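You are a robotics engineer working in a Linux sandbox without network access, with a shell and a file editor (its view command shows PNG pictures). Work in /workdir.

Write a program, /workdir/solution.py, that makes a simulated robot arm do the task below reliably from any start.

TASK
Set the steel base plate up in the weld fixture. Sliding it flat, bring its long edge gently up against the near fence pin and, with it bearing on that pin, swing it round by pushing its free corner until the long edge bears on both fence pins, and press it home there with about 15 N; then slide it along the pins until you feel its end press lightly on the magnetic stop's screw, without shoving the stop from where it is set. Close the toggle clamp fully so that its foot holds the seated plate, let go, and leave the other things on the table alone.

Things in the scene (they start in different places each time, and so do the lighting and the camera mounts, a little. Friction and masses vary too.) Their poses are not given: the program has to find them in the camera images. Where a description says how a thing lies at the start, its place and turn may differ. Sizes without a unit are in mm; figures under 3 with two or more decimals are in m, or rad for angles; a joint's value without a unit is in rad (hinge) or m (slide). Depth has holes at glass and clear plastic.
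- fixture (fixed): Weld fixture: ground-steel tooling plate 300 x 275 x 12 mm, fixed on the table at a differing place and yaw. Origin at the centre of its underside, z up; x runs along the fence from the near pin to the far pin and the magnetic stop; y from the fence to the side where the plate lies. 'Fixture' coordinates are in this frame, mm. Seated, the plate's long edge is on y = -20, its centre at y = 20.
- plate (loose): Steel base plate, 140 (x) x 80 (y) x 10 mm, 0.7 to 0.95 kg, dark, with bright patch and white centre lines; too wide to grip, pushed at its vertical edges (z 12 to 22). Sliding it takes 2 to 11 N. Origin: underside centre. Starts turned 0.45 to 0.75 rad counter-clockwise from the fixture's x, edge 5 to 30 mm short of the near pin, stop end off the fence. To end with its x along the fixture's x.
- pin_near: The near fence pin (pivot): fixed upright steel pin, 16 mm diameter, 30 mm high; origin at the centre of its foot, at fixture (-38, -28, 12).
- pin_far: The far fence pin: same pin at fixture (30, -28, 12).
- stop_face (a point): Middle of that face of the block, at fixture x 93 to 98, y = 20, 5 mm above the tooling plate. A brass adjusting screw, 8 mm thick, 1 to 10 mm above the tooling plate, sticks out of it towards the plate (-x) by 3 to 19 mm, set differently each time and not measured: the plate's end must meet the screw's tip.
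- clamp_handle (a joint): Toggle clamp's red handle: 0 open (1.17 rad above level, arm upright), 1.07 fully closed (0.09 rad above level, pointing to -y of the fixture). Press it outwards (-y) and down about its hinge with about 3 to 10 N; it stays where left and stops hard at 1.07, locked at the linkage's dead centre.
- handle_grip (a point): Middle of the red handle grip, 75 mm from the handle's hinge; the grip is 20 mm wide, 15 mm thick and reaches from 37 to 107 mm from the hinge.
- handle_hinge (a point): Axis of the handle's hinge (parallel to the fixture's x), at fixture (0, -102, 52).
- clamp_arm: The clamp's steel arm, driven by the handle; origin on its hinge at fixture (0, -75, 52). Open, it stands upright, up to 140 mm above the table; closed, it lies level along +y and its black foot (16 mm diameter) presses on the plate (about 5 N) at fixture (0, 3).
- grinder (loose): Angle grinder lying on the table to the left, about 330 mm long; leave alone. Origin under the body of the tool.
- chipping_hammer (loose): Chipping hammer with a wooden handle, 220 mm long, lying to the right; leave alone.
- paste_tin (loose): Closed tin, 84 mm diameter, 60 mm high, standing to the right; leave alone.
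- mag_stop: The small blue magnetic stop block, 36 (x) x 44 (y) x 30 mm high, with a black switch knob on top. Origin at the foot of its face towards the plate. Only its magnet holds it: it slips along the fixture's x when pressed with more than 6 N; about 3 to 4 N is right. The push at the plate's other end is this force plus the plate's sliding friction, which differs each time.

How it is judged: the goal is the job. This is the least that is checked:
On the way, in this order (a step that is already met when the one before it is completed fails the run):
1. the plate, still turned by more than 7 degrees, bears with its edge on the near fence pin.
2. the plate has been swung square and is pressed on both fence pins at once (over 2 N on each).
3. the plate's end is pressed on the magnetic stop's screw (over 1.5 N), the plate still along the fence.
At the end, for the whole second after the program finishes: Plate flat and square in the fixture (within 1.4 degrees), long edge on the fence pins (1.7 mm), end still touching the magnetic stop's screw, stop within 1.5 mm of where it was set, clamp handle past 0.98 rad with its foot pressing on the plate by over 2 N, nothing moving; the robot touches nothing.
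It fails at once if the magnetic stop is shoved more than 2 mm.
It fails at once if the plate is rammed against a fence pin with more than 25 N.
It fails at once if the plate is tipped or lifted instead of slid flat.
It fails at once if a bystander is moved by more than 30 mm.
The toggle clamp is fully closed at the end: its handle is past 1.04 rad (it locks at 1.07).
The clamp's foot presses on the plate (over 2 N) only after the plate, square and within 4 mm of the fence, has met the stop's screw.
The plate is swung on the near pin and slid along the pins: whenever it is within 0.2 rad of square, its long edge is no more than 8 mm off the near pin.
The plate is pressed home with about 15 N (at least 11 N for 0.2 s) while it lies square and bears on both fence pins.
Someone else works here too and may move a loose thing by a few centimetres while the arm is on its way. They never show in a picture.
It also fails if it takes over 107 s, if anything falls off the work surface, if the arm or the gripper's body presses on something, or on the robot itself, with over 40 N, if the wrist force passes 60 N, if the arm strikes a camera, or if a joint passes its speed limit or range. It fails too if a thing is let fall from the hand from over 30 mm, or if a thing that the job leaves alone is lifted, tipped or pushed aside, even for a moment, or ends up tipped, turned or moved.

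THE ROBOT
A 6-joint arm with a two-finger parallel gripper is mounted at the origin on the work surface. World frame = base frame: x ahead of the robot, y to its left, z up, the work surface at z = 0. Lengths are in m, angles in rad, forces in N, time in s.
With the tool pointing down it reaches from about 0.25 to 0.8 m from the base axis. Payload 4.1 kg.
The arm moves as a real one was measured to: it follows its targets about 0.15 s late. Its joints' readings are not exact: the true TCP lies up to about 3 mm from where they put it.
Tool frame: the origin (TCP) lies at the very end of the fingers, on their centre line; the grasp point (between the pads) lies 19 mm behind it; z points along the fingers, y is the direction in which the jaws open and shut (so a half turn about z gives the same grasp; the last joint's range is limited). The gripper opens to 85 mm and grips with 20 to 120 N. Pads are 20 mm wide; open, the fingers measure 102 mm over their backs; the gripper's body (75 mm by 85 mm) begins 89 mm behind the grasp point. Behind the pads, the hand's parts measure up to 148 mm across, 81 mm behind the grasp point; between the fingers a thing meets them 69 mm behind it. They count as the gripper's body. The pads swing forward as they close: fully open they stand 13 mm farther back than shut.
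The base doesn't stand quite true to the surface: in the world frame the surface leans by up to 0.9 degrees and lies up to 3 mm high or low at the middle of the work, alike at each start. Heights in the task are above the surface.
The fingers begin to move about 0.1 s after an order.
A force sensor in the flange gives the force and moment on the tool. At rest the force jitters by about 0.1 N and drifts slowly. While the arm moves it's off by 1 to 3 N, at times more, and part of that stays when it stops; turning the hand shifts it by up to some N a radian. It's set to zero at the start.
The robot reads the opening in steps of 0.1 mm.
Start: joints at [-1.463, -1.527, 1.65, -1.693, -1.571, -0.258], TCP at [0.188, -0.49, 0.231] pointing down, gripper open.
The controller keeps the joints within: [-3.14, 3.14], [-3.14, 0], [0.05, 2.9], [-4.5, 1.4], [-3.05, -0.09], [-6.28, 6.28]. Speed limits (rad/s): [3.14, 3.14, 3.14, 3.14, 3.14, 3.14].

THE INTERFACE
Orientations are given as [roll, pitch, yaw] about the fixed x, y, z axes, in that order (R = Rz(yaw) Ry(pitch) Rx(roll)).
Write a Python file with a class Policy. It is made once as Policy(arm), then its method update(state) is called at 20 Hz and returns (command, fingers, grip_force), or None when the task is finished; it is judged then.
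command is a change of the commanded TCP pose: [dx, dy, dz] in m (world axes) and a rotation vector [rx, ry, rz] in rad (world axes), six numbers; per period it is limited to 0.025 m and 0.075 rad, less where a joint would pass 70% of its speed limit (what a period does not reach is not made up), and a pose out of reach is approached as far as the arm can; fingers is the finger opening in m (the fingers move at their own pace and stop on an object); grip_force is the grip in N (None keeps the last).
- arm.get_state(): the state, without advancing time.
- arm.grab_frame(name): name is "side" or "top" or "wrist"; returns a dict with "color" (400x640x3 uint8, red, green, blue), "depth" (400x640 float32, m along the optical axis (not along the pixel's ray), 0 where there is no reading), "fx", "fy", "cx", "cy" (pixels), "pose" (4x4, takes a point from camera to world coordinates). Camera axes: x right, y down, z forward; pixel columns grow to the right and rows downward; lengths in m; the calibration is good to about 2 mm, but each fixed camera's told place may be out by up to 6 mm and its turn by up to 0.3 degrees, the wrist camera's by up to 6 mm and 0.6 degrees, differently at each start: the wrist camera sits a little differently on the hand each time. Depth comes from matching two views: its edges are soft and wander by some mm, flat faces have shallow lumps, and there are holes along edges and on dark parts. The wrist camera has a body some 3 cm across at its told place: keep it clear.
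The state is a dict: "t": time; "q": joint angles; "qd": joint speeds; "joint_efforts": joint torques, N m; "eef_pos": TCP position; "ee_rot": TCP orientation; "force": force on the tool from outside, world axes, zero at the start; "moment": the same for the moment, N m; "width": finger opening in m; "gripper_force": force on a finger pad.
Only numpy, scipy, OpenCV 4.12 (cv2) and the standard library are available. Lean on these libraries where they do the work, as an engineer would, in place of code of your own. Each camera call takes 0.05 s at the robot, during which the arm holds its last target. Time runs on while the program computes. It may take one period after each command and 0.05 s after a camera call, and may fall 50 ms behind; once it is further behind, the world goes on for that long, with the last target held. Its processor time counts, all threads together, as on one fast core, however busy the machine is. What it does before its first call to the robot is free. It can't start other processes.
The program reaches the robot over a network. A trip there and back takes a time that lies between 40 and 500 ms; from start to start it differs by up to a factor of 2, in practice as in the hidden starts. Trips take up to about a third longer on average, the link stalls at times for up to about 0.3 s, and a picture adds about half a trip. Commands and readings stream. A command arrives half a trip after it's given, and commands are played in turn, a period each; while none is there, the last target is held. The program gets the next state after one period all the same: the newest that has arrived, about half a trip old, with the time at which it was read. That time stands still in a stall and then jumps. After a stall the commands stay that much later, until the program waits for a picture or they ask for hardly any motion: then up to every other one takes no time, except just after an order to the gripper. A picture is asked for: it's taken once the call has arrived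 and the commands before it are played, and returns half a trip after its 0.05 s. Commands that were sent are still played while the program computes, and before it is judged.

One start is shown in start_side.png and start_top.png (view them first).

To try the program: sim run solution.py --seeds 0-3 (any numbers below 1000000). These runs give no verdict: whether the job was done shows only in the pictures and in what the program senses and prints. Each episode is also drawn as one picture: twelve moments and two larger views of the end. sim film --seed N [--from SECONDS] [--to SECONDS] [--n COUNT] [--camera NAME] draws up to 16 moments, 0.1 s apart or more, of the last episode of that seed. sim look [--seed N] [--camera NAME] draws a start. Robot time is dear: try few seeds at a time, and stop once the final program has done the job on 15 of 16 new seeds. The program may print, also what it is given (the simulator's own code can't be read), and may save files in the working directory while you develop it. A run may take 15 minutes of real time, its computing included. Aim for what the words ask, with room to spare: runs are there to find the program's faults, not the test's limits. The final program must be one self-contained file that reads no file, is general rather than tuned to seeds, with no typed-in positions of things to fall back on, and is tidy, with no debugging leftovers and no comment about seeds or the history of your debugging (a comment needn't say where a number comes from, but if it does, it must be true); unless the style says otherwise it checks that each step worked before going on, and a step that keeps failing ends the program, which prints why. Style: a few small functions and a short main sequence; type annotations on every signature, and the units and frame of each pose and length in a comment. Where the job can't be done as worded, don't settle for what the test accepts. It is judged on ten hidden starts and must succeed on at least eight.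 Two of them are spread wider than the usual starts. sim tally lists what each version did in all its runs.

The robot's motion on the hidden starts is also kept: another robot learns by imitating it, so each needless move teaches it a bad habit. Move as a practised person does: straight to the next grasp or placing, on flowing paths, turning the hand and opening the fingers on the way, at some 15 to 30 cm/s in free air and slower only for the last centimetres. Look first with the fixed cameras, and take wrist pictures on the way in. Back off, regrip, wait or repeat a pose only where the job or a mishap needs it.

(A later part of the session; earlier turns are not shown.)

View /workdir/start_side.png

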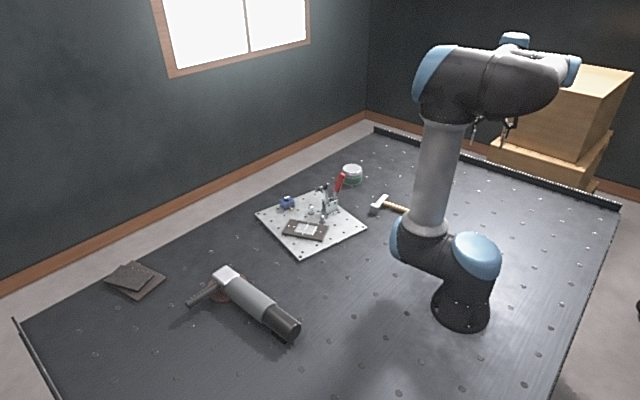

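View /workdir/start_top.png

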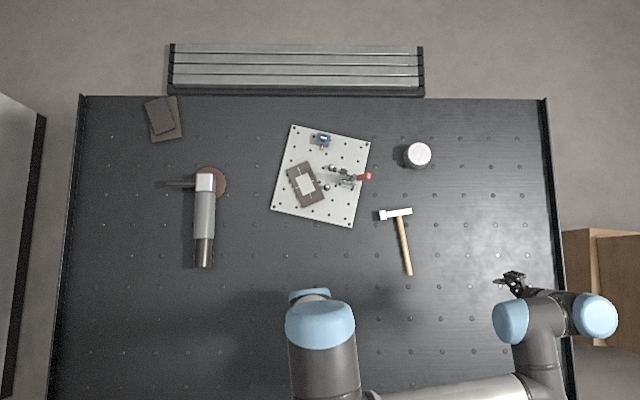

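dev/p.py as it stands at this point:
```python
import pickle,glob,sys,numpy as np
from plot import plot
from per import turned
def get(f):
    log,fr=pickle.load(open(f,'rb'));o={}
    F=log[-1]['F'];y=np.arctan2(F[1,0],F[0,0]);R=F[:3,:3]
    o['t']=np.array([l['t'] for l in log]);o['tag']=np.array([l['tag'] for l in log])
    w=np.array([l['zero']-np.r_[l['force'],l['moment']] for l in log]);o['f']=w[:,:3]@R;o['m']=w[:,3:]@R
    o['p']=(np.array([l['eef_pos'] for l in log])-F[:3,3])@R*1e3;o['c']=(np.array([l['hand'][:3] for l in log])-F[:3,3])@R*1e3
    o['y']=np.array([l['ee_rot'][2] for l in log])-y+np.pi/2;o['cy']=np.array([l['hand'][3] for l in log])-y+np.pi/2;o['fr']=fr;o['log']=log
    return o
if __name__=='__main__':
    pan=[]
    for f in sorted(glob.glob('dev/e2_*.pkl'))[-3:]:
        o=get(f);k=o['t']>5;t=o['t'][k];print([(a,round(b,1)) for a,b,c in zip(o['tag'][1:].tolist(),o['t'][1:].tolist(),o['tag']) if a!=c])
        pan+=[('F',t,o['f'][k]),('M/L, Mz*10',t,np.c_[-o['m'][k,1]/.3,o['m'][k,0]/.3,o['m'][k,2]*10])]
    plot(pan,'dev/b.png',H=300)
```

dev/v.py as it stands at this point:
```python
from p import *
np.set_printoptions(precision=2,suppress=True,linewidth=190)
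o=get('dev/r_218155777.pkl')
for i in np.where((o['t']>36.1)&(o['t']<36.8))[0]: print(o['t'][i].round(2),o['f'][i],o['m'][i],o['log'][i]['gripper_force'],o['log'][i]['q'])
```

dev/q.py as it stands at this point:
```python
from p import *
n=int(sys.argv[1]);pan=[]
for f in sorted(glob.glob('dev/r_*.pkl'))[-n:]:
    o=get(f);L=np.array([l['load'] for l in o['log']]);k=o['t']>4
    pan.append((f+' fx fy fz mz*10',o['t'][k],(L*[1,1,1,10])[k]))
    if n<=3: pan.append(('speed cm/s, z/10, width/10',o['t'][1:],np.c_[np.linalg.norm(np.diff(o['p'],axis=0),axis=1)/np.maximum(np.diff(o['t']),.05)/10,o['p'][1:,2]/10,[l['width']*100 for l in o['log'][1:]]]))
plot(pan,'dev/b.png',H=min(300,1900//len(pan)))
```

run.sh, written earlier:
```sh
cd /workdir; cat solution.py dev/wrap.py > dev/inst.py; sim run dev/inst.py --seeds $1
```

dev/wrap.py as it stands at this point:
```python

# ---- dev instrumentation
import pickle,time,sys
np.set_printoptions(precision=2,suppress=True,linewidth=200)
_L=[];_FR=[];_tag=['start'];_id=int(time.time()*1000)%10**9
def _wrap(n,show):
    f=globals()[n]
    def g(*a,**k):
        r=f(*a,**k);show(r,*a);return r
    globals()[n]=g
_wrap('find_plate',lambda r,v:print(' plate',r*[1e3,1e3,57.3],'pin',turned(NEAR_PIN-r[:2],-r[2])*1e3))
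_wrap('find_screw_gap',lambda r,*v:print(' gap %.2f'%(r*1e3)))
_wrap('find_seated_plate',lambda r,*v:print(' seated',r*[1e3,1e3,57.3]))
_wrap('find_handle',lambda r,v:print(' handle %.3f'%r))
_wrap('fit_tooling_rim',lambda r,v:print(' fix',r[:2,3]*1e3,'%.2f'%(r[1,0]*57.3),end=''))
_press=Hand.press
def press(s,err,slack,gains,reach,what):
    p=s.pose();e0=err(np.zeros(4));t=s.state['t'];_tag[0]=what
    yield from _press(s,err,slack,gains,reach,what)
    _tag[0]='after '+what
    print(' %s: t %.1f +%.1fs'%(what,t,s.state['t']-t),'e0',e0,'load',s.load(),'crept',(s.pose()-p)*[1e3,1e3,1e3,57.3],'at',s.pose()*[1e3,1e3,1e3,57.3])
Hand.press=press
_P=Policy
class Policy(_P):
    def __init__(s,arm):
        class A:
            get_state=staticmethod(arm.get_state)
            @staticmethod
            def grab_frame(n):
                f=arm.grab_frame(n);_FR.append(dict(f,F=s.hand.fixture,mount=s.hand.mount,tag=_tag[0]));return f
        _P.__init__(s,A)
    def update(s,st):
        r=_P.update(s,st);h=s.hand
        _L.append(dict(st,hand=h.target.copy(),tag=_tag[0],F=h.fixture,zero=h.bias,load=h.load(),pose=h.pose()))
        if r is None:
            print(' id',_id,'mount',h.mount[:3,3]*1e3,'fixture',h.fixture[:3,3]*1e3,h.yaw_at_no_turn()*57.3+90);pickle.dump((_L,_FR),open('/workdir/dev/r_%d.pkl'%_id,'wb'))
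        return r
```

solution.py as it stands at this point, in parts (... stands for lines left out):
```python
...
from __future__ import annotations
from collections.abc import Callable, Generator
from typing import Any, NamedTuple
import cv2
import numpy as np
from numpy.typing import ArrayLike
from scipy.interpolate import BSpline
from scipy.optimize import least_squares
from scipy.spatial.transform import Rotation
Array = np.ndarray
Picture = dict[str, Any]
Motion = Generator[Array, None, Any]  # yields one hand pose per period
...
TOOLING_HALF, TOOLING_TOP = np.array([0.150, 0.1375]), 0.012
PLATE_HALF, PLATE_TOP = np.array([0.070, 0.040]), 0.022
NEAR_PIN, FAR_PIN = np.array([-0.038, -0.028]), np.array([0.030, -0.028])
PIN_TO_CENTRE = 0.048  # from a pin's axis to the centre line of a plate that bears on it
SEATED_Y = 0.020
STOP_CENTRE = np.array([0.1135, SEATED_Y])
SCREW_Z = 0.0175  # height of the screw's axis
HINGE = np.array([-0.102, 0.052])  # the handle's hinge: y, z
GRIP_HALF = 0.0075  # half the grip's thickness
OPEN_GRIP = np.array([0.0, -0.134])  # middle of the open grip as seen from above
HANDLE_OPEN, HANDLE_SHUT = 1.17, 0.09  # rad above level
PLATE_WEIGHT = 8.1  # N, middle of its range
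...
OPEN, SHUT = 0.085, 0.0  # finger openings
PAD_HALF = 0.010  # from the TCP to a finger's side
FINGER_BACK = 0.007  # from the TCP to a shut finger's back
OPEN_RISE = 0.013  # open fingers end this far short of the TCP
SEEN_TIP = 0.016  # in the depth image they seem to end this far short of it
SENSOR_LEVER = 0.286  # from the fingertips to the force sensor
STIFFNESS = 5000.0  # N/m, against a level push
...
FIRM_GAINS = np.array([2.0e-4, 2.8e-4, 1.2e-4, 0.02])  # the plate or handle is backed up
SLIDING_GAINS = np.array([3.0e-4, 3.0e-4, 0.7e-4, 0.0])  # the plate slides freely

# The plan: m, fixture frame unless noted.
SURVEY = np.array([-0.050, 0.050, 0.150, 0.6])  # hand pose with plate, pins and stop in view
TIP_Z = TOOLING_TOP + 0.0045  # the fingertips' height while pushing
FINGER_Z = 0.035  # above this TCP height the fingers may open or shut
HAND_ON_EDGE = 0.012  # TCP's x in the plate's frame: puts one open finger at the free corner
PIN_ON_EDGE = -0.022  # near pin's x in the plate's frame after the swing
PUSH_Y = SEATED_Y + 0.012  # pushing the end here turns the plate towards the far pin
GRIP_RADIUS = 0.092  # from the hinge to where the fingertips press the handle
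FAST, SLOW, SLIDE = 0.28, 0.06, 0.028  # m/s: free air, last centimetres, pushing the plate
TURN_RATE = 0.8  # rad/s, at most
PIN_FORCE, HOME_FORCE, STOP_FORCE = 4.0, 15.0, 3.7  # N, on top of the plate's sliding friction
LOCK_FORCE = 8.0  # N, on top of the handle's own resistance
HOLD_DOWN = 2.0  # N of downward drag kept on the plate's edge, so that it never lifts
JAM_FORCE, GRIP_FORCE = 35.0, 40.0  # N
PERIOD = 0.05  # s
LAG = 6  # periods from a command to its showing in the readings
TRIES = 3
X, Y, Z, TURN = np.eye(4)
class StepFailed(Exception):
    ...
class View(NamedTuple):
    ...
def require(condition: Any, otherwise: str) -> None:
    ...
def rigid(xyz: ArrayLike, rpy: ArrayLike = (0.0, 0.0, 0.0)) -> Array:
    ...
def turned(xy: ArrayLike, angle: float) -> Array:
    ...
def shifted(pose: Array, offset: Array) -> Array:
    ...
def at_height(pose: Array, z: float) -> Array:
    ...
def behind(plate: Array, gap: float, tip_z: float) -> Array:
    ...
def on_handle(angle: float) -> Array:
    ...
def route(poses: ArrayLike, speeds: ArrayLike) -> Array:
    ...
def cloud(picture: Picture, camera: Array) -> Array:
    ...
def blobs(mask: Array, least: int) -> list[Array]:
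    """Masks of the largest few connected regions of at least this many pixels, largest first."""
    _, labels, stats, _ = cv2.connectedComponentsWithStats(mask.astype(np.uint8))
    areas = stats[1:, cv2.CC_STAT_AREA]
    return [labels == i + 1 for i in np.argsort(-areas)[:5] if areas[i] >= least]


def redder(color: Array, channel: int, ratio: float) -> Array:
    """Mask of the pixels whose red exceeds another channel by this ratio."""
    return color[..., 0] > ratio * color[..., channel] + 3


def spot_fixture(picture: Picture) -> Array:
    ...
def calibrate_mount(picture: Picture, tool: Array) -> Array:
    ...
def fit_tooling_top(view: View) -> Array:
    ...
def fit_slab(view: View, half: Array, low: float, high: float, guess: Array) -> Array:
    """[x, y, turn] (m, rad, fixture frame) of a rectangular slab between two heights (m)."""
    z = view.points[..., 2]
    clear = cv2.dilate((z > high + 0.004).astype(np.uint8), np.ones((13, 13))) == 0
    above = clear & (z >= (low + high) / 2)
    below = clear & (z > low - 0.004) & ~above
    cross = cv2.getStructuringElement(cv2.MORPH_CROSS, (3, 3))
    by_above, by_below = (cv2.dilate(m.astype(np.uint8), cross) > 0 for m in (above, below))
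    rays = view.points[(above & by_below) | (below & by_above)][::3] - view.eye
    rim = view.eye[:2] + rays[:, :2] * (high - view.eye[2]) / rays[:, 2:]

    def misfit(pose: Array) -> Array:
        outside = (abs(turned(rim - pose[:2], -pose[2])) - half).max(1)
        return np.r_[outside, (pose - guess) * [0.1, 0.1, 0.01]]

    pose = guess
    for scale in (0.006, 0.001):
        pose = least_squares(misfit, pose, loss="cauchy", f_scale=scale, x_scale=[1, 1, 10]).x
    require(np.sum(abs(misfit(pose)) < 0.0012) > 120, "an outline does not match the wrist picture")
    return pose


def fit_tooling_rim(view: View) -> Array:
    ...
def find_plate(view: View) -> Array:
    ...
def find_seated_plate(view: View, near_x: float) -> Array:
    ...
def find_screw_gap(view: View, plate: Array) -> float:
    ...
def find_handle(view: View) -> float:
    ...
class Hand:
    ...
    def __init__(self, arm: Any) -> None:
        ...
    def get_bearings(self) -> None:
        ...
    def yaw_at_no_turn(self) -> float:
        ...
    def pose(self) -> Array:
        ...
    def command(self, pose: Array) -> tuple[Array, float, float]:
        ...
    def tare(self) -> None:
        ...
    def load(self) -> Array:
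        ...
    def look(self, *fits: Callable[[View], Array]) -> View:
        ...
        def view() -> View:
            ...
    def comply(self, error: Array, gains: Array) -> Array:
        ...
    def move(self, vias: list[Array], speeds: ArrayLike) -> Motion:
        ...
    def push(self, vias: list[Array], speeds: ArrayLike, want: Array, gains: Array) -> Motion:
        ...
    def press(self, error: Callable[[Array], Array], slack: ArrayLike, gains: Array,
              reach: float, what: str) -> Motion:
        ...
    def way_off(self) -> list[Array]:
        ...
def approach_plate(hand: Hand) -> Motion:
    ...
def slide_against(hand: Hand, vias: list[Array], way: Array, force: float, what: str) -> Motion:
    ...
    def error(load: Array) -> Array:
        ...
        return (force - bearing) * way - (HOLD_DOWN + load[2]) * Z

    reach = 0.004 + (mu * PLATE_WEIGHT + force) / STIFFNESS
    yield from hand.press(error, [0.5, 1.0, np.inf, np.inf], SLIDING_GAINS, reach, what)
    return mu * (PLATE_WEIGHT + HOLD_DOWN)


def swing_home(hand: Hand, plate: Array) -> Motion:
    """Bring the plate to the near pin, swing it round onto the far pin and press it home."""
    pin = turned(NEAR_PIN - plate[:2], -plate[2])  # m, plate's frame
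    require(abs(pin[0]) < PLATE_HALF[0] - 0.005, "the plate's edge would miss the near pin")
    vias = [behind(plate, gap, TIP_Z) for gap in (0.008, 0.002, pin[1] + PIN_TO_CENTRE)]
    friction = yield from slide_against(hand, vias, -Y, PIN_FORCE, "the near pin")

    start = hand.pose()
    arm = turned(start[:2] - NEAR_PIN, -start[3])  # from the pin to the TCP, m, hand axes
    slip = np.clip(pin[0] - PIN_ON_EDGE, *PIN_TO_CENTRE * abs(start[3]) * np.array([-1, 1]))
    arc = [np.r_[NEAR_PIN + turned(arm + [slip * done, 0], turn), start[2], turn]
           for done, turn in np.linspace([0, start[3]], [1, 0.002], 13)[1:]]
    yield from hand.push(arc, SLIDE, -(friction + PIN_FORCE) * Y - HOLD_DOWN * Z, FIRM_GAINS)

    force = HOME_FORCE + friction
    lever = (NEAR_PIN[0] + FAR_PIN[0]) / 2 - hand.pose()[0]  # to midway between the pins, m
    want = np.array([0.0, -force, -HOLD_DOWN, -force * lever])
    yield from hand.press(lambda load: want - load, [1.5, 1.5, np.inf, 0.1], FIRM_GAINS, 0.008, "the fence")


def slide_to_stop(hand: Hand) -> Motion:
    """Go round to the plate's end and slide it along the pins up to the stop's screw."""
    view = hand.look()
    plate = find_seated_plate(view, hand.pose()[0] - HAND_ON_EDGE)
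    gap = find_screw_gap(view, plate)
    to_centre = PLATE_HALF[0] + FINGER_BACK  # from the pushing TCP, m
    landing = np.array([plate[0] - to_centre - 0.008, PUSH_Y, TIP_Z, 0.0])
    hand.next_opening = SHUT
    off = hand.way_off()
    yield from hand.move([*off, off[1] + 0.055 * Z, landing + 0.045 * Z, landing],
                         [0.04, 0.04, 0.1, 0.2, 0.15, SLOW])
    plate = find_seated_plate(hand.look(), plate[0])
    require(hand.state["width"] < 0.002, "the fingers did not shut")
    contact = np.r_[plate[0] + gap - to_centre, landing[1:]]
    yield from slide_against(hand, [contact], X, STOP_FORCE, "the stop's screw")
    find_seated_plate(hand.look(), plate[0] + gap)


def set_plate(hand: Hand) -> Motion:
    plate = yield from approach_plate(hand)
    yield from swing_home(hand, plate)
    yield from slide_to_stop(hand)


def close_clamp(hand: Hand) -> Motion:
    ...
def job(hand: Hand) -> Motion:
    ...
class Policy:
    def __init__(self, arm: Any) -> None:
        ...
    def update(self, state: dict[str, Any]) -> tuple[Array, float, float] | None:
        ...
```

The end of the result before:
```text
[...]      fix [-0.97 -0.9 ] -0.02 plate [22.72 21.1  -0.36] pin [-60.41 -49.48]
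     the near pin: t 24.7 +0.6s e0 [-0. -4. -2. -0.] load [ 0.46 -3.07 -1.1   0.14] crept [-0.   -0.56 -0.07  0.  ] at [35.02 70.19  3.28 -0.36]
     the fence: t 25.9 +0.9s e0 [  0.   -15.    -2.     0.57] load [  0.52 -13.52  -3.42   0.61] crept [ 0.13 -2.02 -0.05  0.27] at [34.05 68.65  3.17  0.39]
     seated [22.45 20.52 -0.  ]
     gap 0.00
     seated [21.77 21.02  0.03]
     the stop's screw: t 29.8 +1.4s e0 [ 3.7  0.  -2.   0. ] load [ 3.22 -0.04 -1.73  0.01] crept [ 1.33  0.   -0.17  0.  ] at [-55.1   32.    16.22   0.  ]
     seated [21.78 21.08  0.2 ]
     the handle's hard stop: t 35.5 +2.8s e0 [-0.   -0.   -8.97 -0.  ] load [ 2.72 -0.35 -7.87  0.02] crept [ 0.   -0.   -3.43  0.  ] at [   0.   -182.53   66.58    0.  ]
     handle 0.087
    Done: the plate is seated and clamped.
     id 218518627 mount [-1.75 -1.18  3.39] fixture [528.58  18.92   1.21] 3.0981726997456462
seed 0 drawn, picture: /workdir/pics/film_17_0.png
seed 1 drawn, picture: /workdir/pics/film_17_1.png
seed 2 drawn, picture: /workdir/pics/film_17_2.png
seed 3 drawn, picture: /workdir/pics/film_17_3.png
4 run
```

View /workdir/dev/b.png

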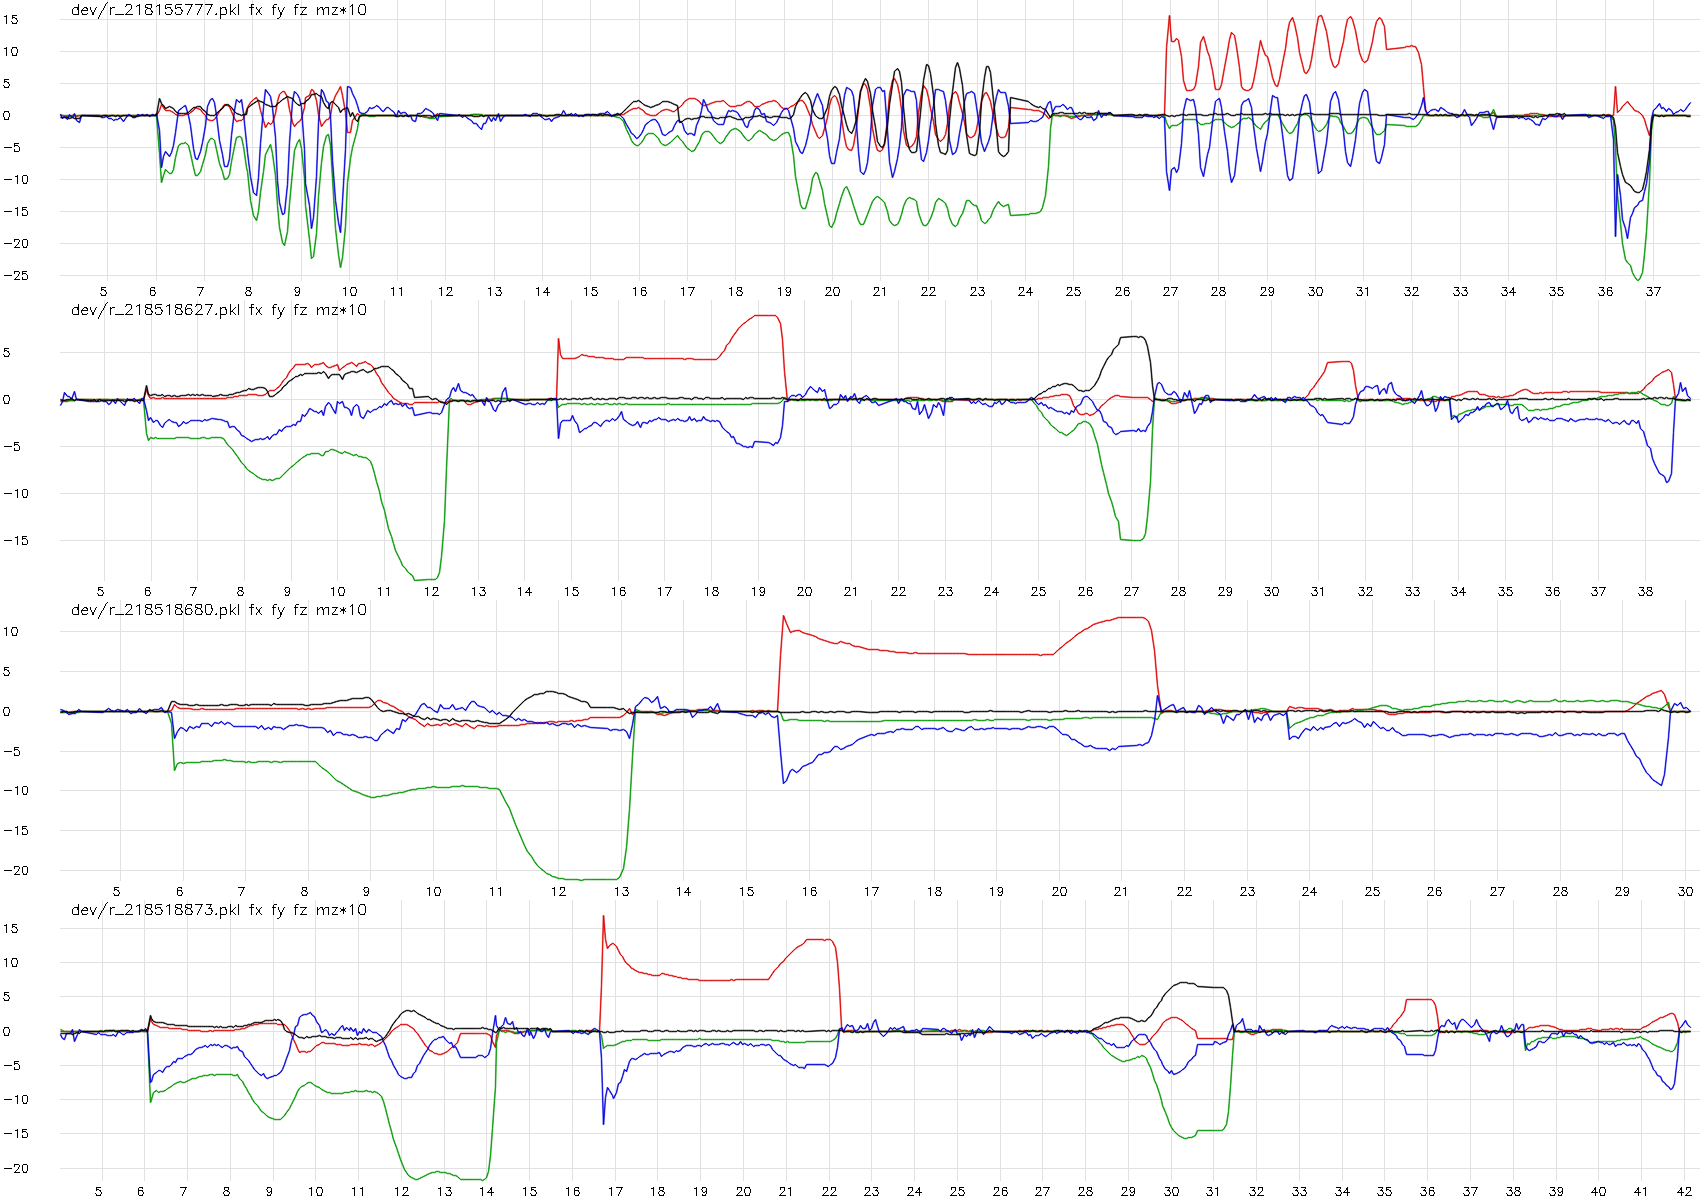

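```bash
cd /workdir; cat > dev/v.py <<'E'
from p import *
sys.path.insert(0,'.')
from solution import *
np.set_printoptions(precision=2,suppress=True,linewidth=190)
def V(d):
    c=np.linalg.inv(d['F'])@d['pose']@d['mount'];return View(d['color'],cloud(d,c),c[:3,3])
rows=[]
for f in sorted(glob.glob('dev/r_2185*.pkl')):
    o=get(f);d=[d for d in o['fr'] if d['tag']=="after the stop's screw"][0];v=V(d);z=v.points[...,2]
    h=cv2.applyColorMap(np.clip(np.nan_to_num(z)/.04*255,0,255).astype('u1'),cv2.COLORMAP_JET);h[np.isnan(z)]=0
    clear=cv2.dilate((z>.026).astype('u1'),np.ones((13,13)))==0;g=h.copy();g[~clear]=255
    rows.append(np.hstack([d['color'][...,::-1],h,g]));print(fit_tooling_top(v)[2]*[57,57,1,1e3])
cv2.imwrite('dev/a.png',np.vstack(rows))
E
python3 dev/v.py
```

View /workdir/dev/a.png

```text
[ 0.16 -0.14  1.    0.42]
[ 0.01  0.08  1.   -0.35]
[ 0.15 -0.02  1.    0.41]
```

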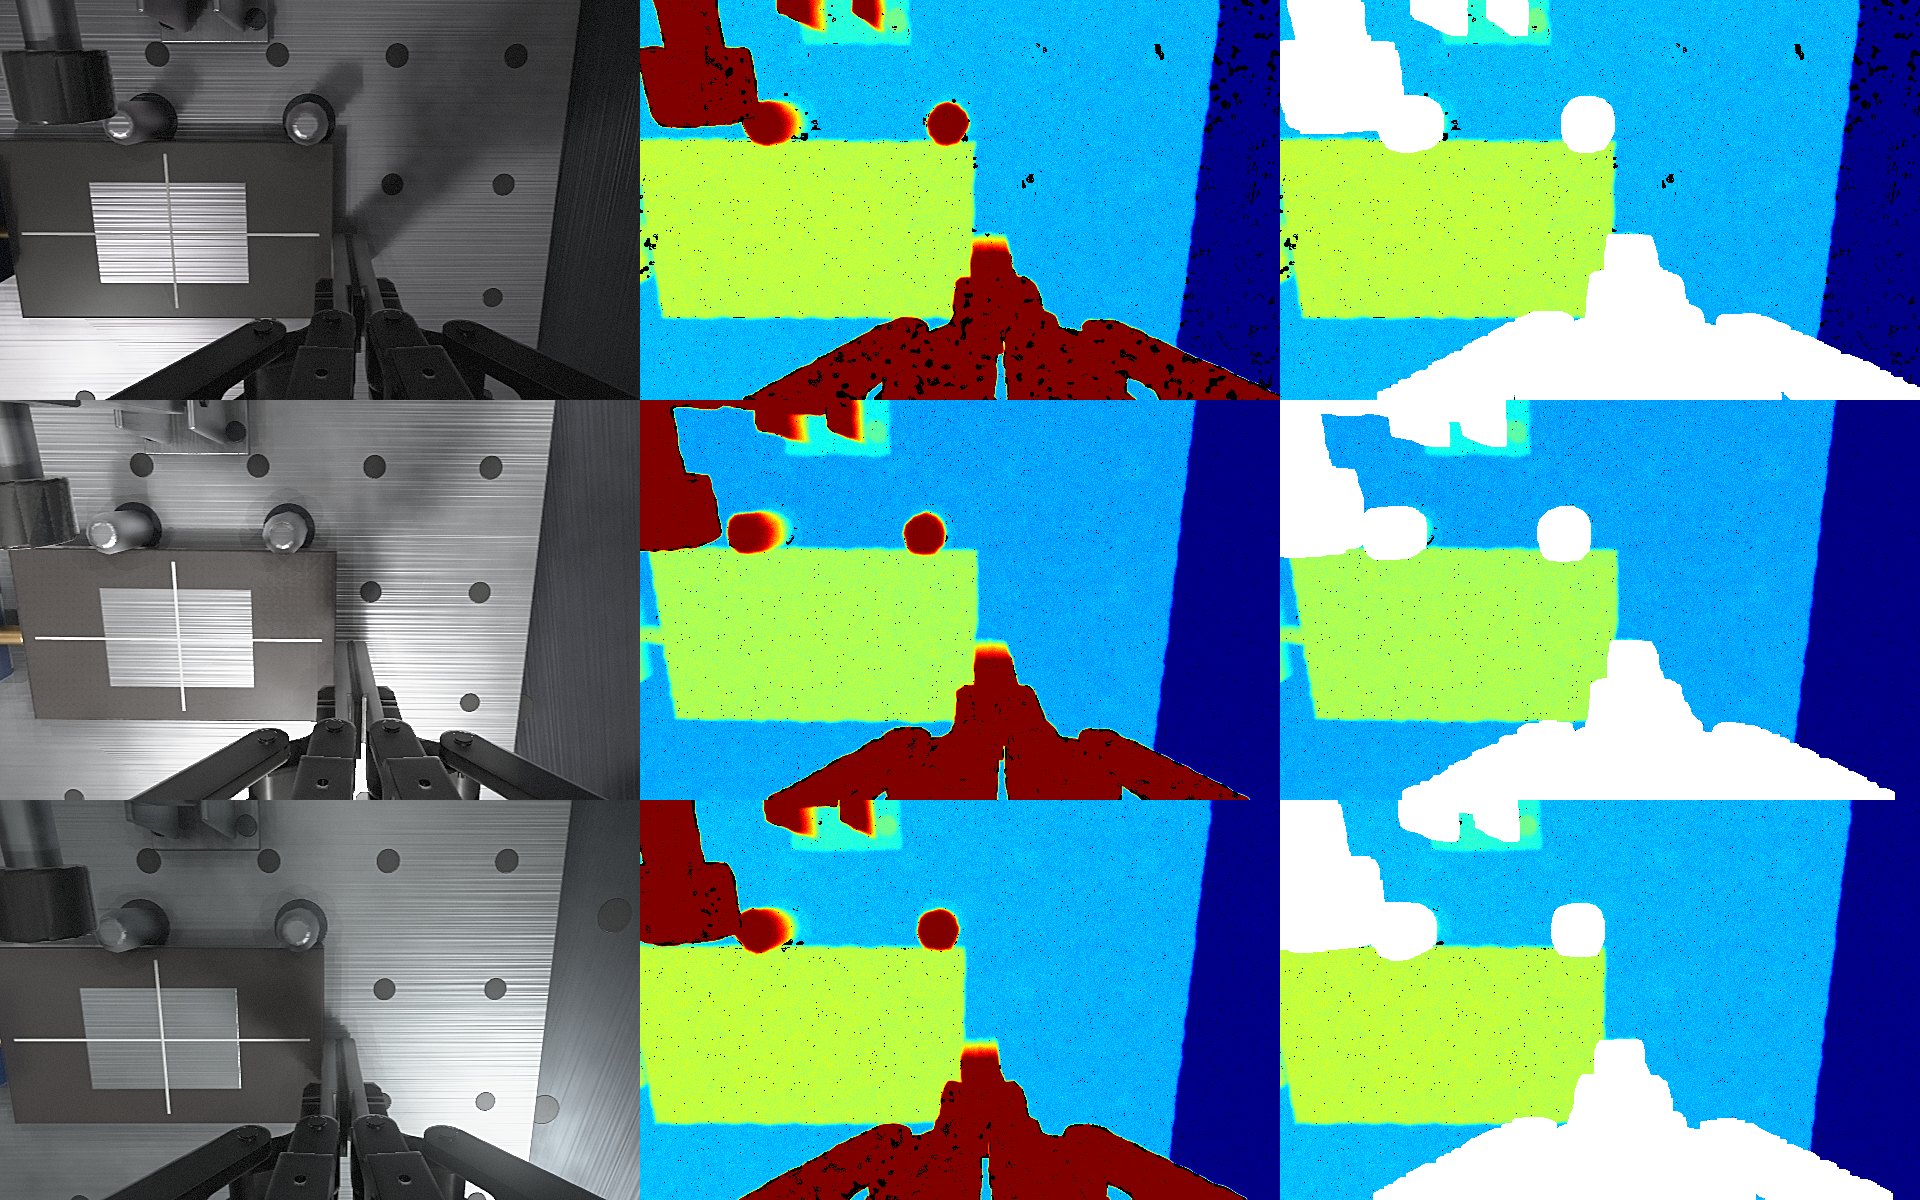

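```bash
cd /workdir; cat > dev/ed.py <<'E'
s=open('/workdir/solution.py').read()
def rep(a,b):
    global s
    assert s.count(a)==1,a
    s=s.replace(a,b)
def between(a,b,new):
    global s
    i=s.index(a);j=s.index(b,i);s=s[:i]+new+s[j:]
def save(): open('/workdir/solution.py','w').write(s)
E
python3 - <<'E'
import sys;sys.path.insert(0,'dev')
from ed import *
between("    clear = cv2.dilate","    rim = view.eye","""    on_top = grown(abs(z - high) < 0.002, 11) & ~grown(z > high + 0.004, 13)
    above = on_top & (z >= (low + high) / 2)
    below = on_top & (z > low - 0.004) & ~above
    rays = view.points[(above & grown(below, 3)) | (below & grown(above, 3))][::3] - view.eye
""")
rep("def redder(",'''def grown(mask: Array, size: int) -> Array:
    """The mask dilated by a disc this many pixels across."""
    disc = cv2.getStructuringElement(cv2.MORPH_ELLIPSE, (size, size))
    return cv2.dilate(mask.astype(np.uint8), disc) > 0


def redder(''')
rep("PIN_ON_EDGE = -0.022  # near pin's x in the plate's frame after the swing\n",
"""PIN_AT_TOUCH = (-0.050, -0.026)  # wanted range of the near pin's x in the plate's frame, at first
PIN_AT_HOME = (-0.022, -0.010)  # and after the swing, when the edge must reach the far pin too
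""")
between("def swing_home","def slide_to_stop",'''def bring_to_pin(hand: Hand, plate: Array) -> Motion:
    """Push the plate's long edge gently up against the near pin; returns the friction (N)."""
    pin = turned(NEAR_PIN - plate[:2], -plate[2])  # m, plate's frame
    gap = max(-pin[1] - PIN_TO_CENTRE, 0.0)
    aside = np.clip(pin[0] - np.clip(pin[0], *PIN_AT_TOUCH), -0.4 * gap, 0.4 * gap)
    require(abs(pin[0] - aside) < PLATE_HALF[0] - 0.005, "the plate's edge would miss the near pin")
    vias = [behind(plate, 0.008, TIP_Z), behind(plate, 0.002, TIP_Z), behind(plate, 0.0, TIP_Z)]
    vias.append(shifted(vias[-1], aside * X - gap * Y))
    return (yield from slide_against(hand, vias, -Y, PIN_FORCE, "the near pin"))


def swing_square(hand: Hand, friction: float) -> Motion:
    """Swing the plate about the near pin: one finger pushes its corner, one keeps it on the pin.

    The edge is let slip along the pin the way it tends to; friction is the plate's (N).
    """
    *_, z, turn = hand.pose()
    arm = turned(hand.pose()[:2] - NEAR_PIN, -turn)  # from the pin to the TCP, m, hand axes
    pin_x = HAND_ON_EDGE - arm[0]  # m, plate's frame
    slip = np.clip(PIN_AT_HOME[0] - pin_x, 0.02 * abs(turn), PIN_TO_CENTRE * abs(turn))
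    slip = min(slip, PIN_AT_HOME[1] - pin_x)
    arc = [np.r_[NEAR_PIN + turned(arm - [slip * done, 0], turn * (1 - done)),
                 z - 0.0004 * min(5 * done, 1), turn * (1 - done)] for done in np.arange(1, 13) / 12]
    yield from hand.push(arc, SLIDE, -(friction + PIN_FORCE) * Y - HOLD_DOWN * Z, FIRM_GAINS)


def press_home(hand: Hand, friction: float) -> Motion:
    """Press the plate onto both pins, turning the hand until they share the force."""
    force = HOME_FORCE + friction
    aim = 0.4 * NEAR_PIN[0] + 0.6 * FAR_PIN[0]  # off centre, as friction resists the last turn
    want = np.array([0.0, -force, -HOLD_DOWN, -force * (aim - hand.pose()[0])])
    yield from hand.press(lambda load: want - load, [1.5, 1.5, np.inf, 0.1], FIRM_GAINS,
                          0.008, "the fence")


''')
rep("    yield from swing_home(hand, plate)\n","""    friction = yield from bring_to_pin(hand, plate)
    yield from swing_square(hand, friction)
    yield from press_home(hand, friction)
""")
save()
E
sed -i 's|_id=int(time.time()\*1000)%10\*\*9|_id=int(time.time())%10**6*1000+np.random.default_rng().integers(1000)|' dev/wrap.py; mkdir -p dev/old; mv dev/r_*.pkl dev/old
sh dev/run.sh 3-8; python3 dev/q.py 6
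```

View /workdir/dev/b.png

```text
seed 3: ran (28.32 s, 0.05 s of it while the program computed)
  peaks (forces smoothed over 0.04 s; joint_speed as a share of its limit): {'wrist_N': 19.27, 'joint_speed': 0.23}
  printed:
     fix [10.16 11.88] 1.13 plate [-51.32  46.56  28.52] pin [-23.89 -71.87]
     fix [1.32 0.1 ] 0.01 plate [-52.19  46.84  28.46] pin [-23.18 -72.56]
     the near pin: t 6.7 +1.5s e0 [-0.   -7.21 -2.   -0.  ] load [ 0.75 -7.99 -3.93  0.14] crept [ 0.67 -1.23  0.06  0.  ] at [-51.2   76.09   3.4   28.46]
     the fence: t 10.2 +1.3s e0 [  0.   -19.01  -2.    -0.24] load [ -1.07 -19.29  -2.48  -0.16] crept [ 0.2  -2.1  -0.06 -0.33] at [-9.73 66.98  3.02 -0.33]
     seated [-21.87  19.69  -0.06]
     gap 41.59
     seated [-22.55  20.51   0.09]
     the stop's screw: t 16.1 +3.1s e0 [ 7.24  0.   -2.    0.  ] load [ 8.99 -0.43 -4.84  0.01] crept [3.02 0.   0.15 0.  ] at [-56.13  32.    16.58   0.  ]
     seated [20.16 20.29 -0.07]
     the handle's hard stop: t 23.6 +2.4s e0 [-0.   -0.   -9.31 -0.  ] load [ 2.9  -0.57 -7.83  0.01] crept [ 0.   -0.   -3.05  0.  ] at [   0.   -182.53   66.96    0.  ]
     handle 0.082
    Done: the plate is seated and clamped.
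     id 218678285 mount [-1.75 -1.18  3.39] fixture [530.53  20.04   0.99] 2.996835491651197
seed 4: ran (27.52 s, 0.05 s of it while the program computed)
  peaks (forces smoothed over 0.04 s; joint_speed as a share of its limit): {'wrist_N': 19.33, 'joint_speed': 0.22}
  printed:
     fix [6.54 6.83] 0.57 plate [-46.01  45.61  28.89] pin [-28.55 -68.32]
     fix [ 0.55 -0.03] 0.02 plate [-46.4   46.09  28.71] pin [-28.22 -69.01]
     the near pin: t 7.5 +1.9s e0 [-0.   -7.09 -2.   -0.  ] load [ 0.34 -7.15 -2.75  0.14] crept [ 0.99 -1.8  -0.05  0.  ] at [-49.39  76.53   3.21  28.71]
     the fence: t 11.5 +0.9s e0 [  0.   -18.85  -2.    -0.2 ] load [ -1.49 -18.62   0.66  -0.15] crept [ 0.17 -1.97 -0.25 -0.06] at [-7.63 66.98  2.64 -0.06]
     seated [-19.77  19.94   0.02]
     gap 34.26
     seated [-19.95  20.39  -0.04]
     the stop's screw: t 17.0 +2.5s e0 [ 7.03  0.   -2.    0.  ] load [ 8.72  0.01 -5.12 -0.  ] crept [ 2.39 -0.    0.11  0.  ] at [-61.5   32.    16.52   0.  ]
     seated [14.95 20.29 -0.16]
     the handle's hard stop: t 23.9 +1.2s e0 [-0.   -0.   -8.85 -0.  ] load [ 2.53 -0.97 -7.52  0.02] crept [ 0.    0.   -1.45  0.  ] at [   0.   -182.53   68.56    0.  ]
    Stopped: the tooling plate is not in the wrist picture.
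     id 218678325 mount [-1.04  0.98 -2.08] fixture [587.62  91.79   0.15] -11.656993579244528
seed 5: ran (28.43 s, 0.06 s of it while the program computed)
  peaks (forces smoothed over 0.04 s; joint_speed as a share of its limit): {'wrist_N': 19.64, 'joint_speed': 0.25}
  printed:
     fix [7.98 9.32] 0.75 plate [-51.79  45.15  26.23] pin [-19.96 -71.72]
     fix [1.06 0.44] -0.03 plate [-52.1   45.96  26.58] pin [-20.48 -72.46]
     the near pin: t 7.3 +1.7s e0 [-0.   -6.99 -2.   -0.  ] load [ 0.71 -7.28 -2.53  0.13] crept [ 0.77 -1.54 -0.06  0.  ] at [-47.63  76.18   3.22  26.58]
     the fence: t 10.9 +1.2s e0 [  0.   -18.73  -2.    -0.23] load [ -0.84 -19.88  -0.98  -0.14] crept [ 0.27 -2.02 -0.32 -0.26] at [-9.01 67.12  2.6  -0.26]
     seated [-21.35  19.51   0.09]
     gap 25.33
     seated [-21.71  20.38   0.13]
     the stop's screw: t 16.3 +2.3s e0 [ 7.03  0.   -2.    0.  ] load [ 8.59  0.07 -4.73  0.  ] crept [2.26 0.   0.08 0.  ] at [-72.32  32.    16.49   0.  ]
     seated [ 3.82 20.27  0.08]
     the handle's hard stop: t 23.1 +3.0s e0 [-0.   -0.   -9.15 -0.  ] load [ 2.56  0.48 -8.    0.03] crept [ 0.   -0.   -3.78  0.  ] at [   0.   -182.53   66.23    0.  ]
    Stopped: the tooling plate is not in the wrist picture.
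     id 218678689 mount [-3.38  3.74 -0.82] fixture [514.18 106.14   1.48] -5.5772857928039485
seed 6: ran (1.49 s)
  peaks (forces smoothed over 0.04 s; joint_speed as a share of its limit): {'wrist_N': 0.03, 'joint_speed': 0.0}
  printed:
    Stopped: the top camera does not show the stop and the handle.
     id 218680833 mount [0. 0. 0.] fixture [0. 0. 0.] -0.006629525347563003
seed 7: ran (1.61 s)
  peaks (forces smoothed over 0.04 s; joint_speed as a share of its limit): {'wrist_N': 0.03, 'joint_speed': 0.0}
  printed:
    Stopped: the top camera does not show the stop and the handle.
     id 218691263 mount [0. 0. 0.] fixture [0. 0. 0.] -0.006629525347563003
seed 8: ran (1.63 s)
  peaks (forces smoothed over 0.04 s; joint_speed as a share of its limit): {'wrist_N': 0.03, 'joint_speed': 0.0}
  printed:
    Stopped: the top camera does not show the stop and the handle.
     id 218700111 mount [0. 0. 0.] fixture [0. 0. 0.] -0.006629525347563003
seed 3 drawn, picture: /workdir/pics/film_23_3.png
seed 4 drawn, picture: /workdir/pics/film_23_4.png
seed 5 drawn, picture: /workdir/pics/film_23_5.png
6 run
Traceback (most recent call last):
  File "/workdir/dev/q.py", line 7, in <module>
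    plot(pan,'dev/b.png',H=min(300,1900//len(pan)))
    ~~~~^^^^^^^^^^^^^^^^^^^^^^^^^^^^^^^^^^^^^^^^^^^
  File "/workdir/dev/plot.py", line 5, in plot
    t=np.asarray(t);Y=np.asarray(Y).reshape(len(t),-1);im=np.full((H,W,3),255,'u1');lo,hi=np.nanmin(Y),np.nanmax(Y)+1e-9
                      ~~~~~~~~~~~~~~~~~~~~~^^^^^^^^^^^
ValueError: cannot reshape array of size 0 into shape (0,newaxis)
```

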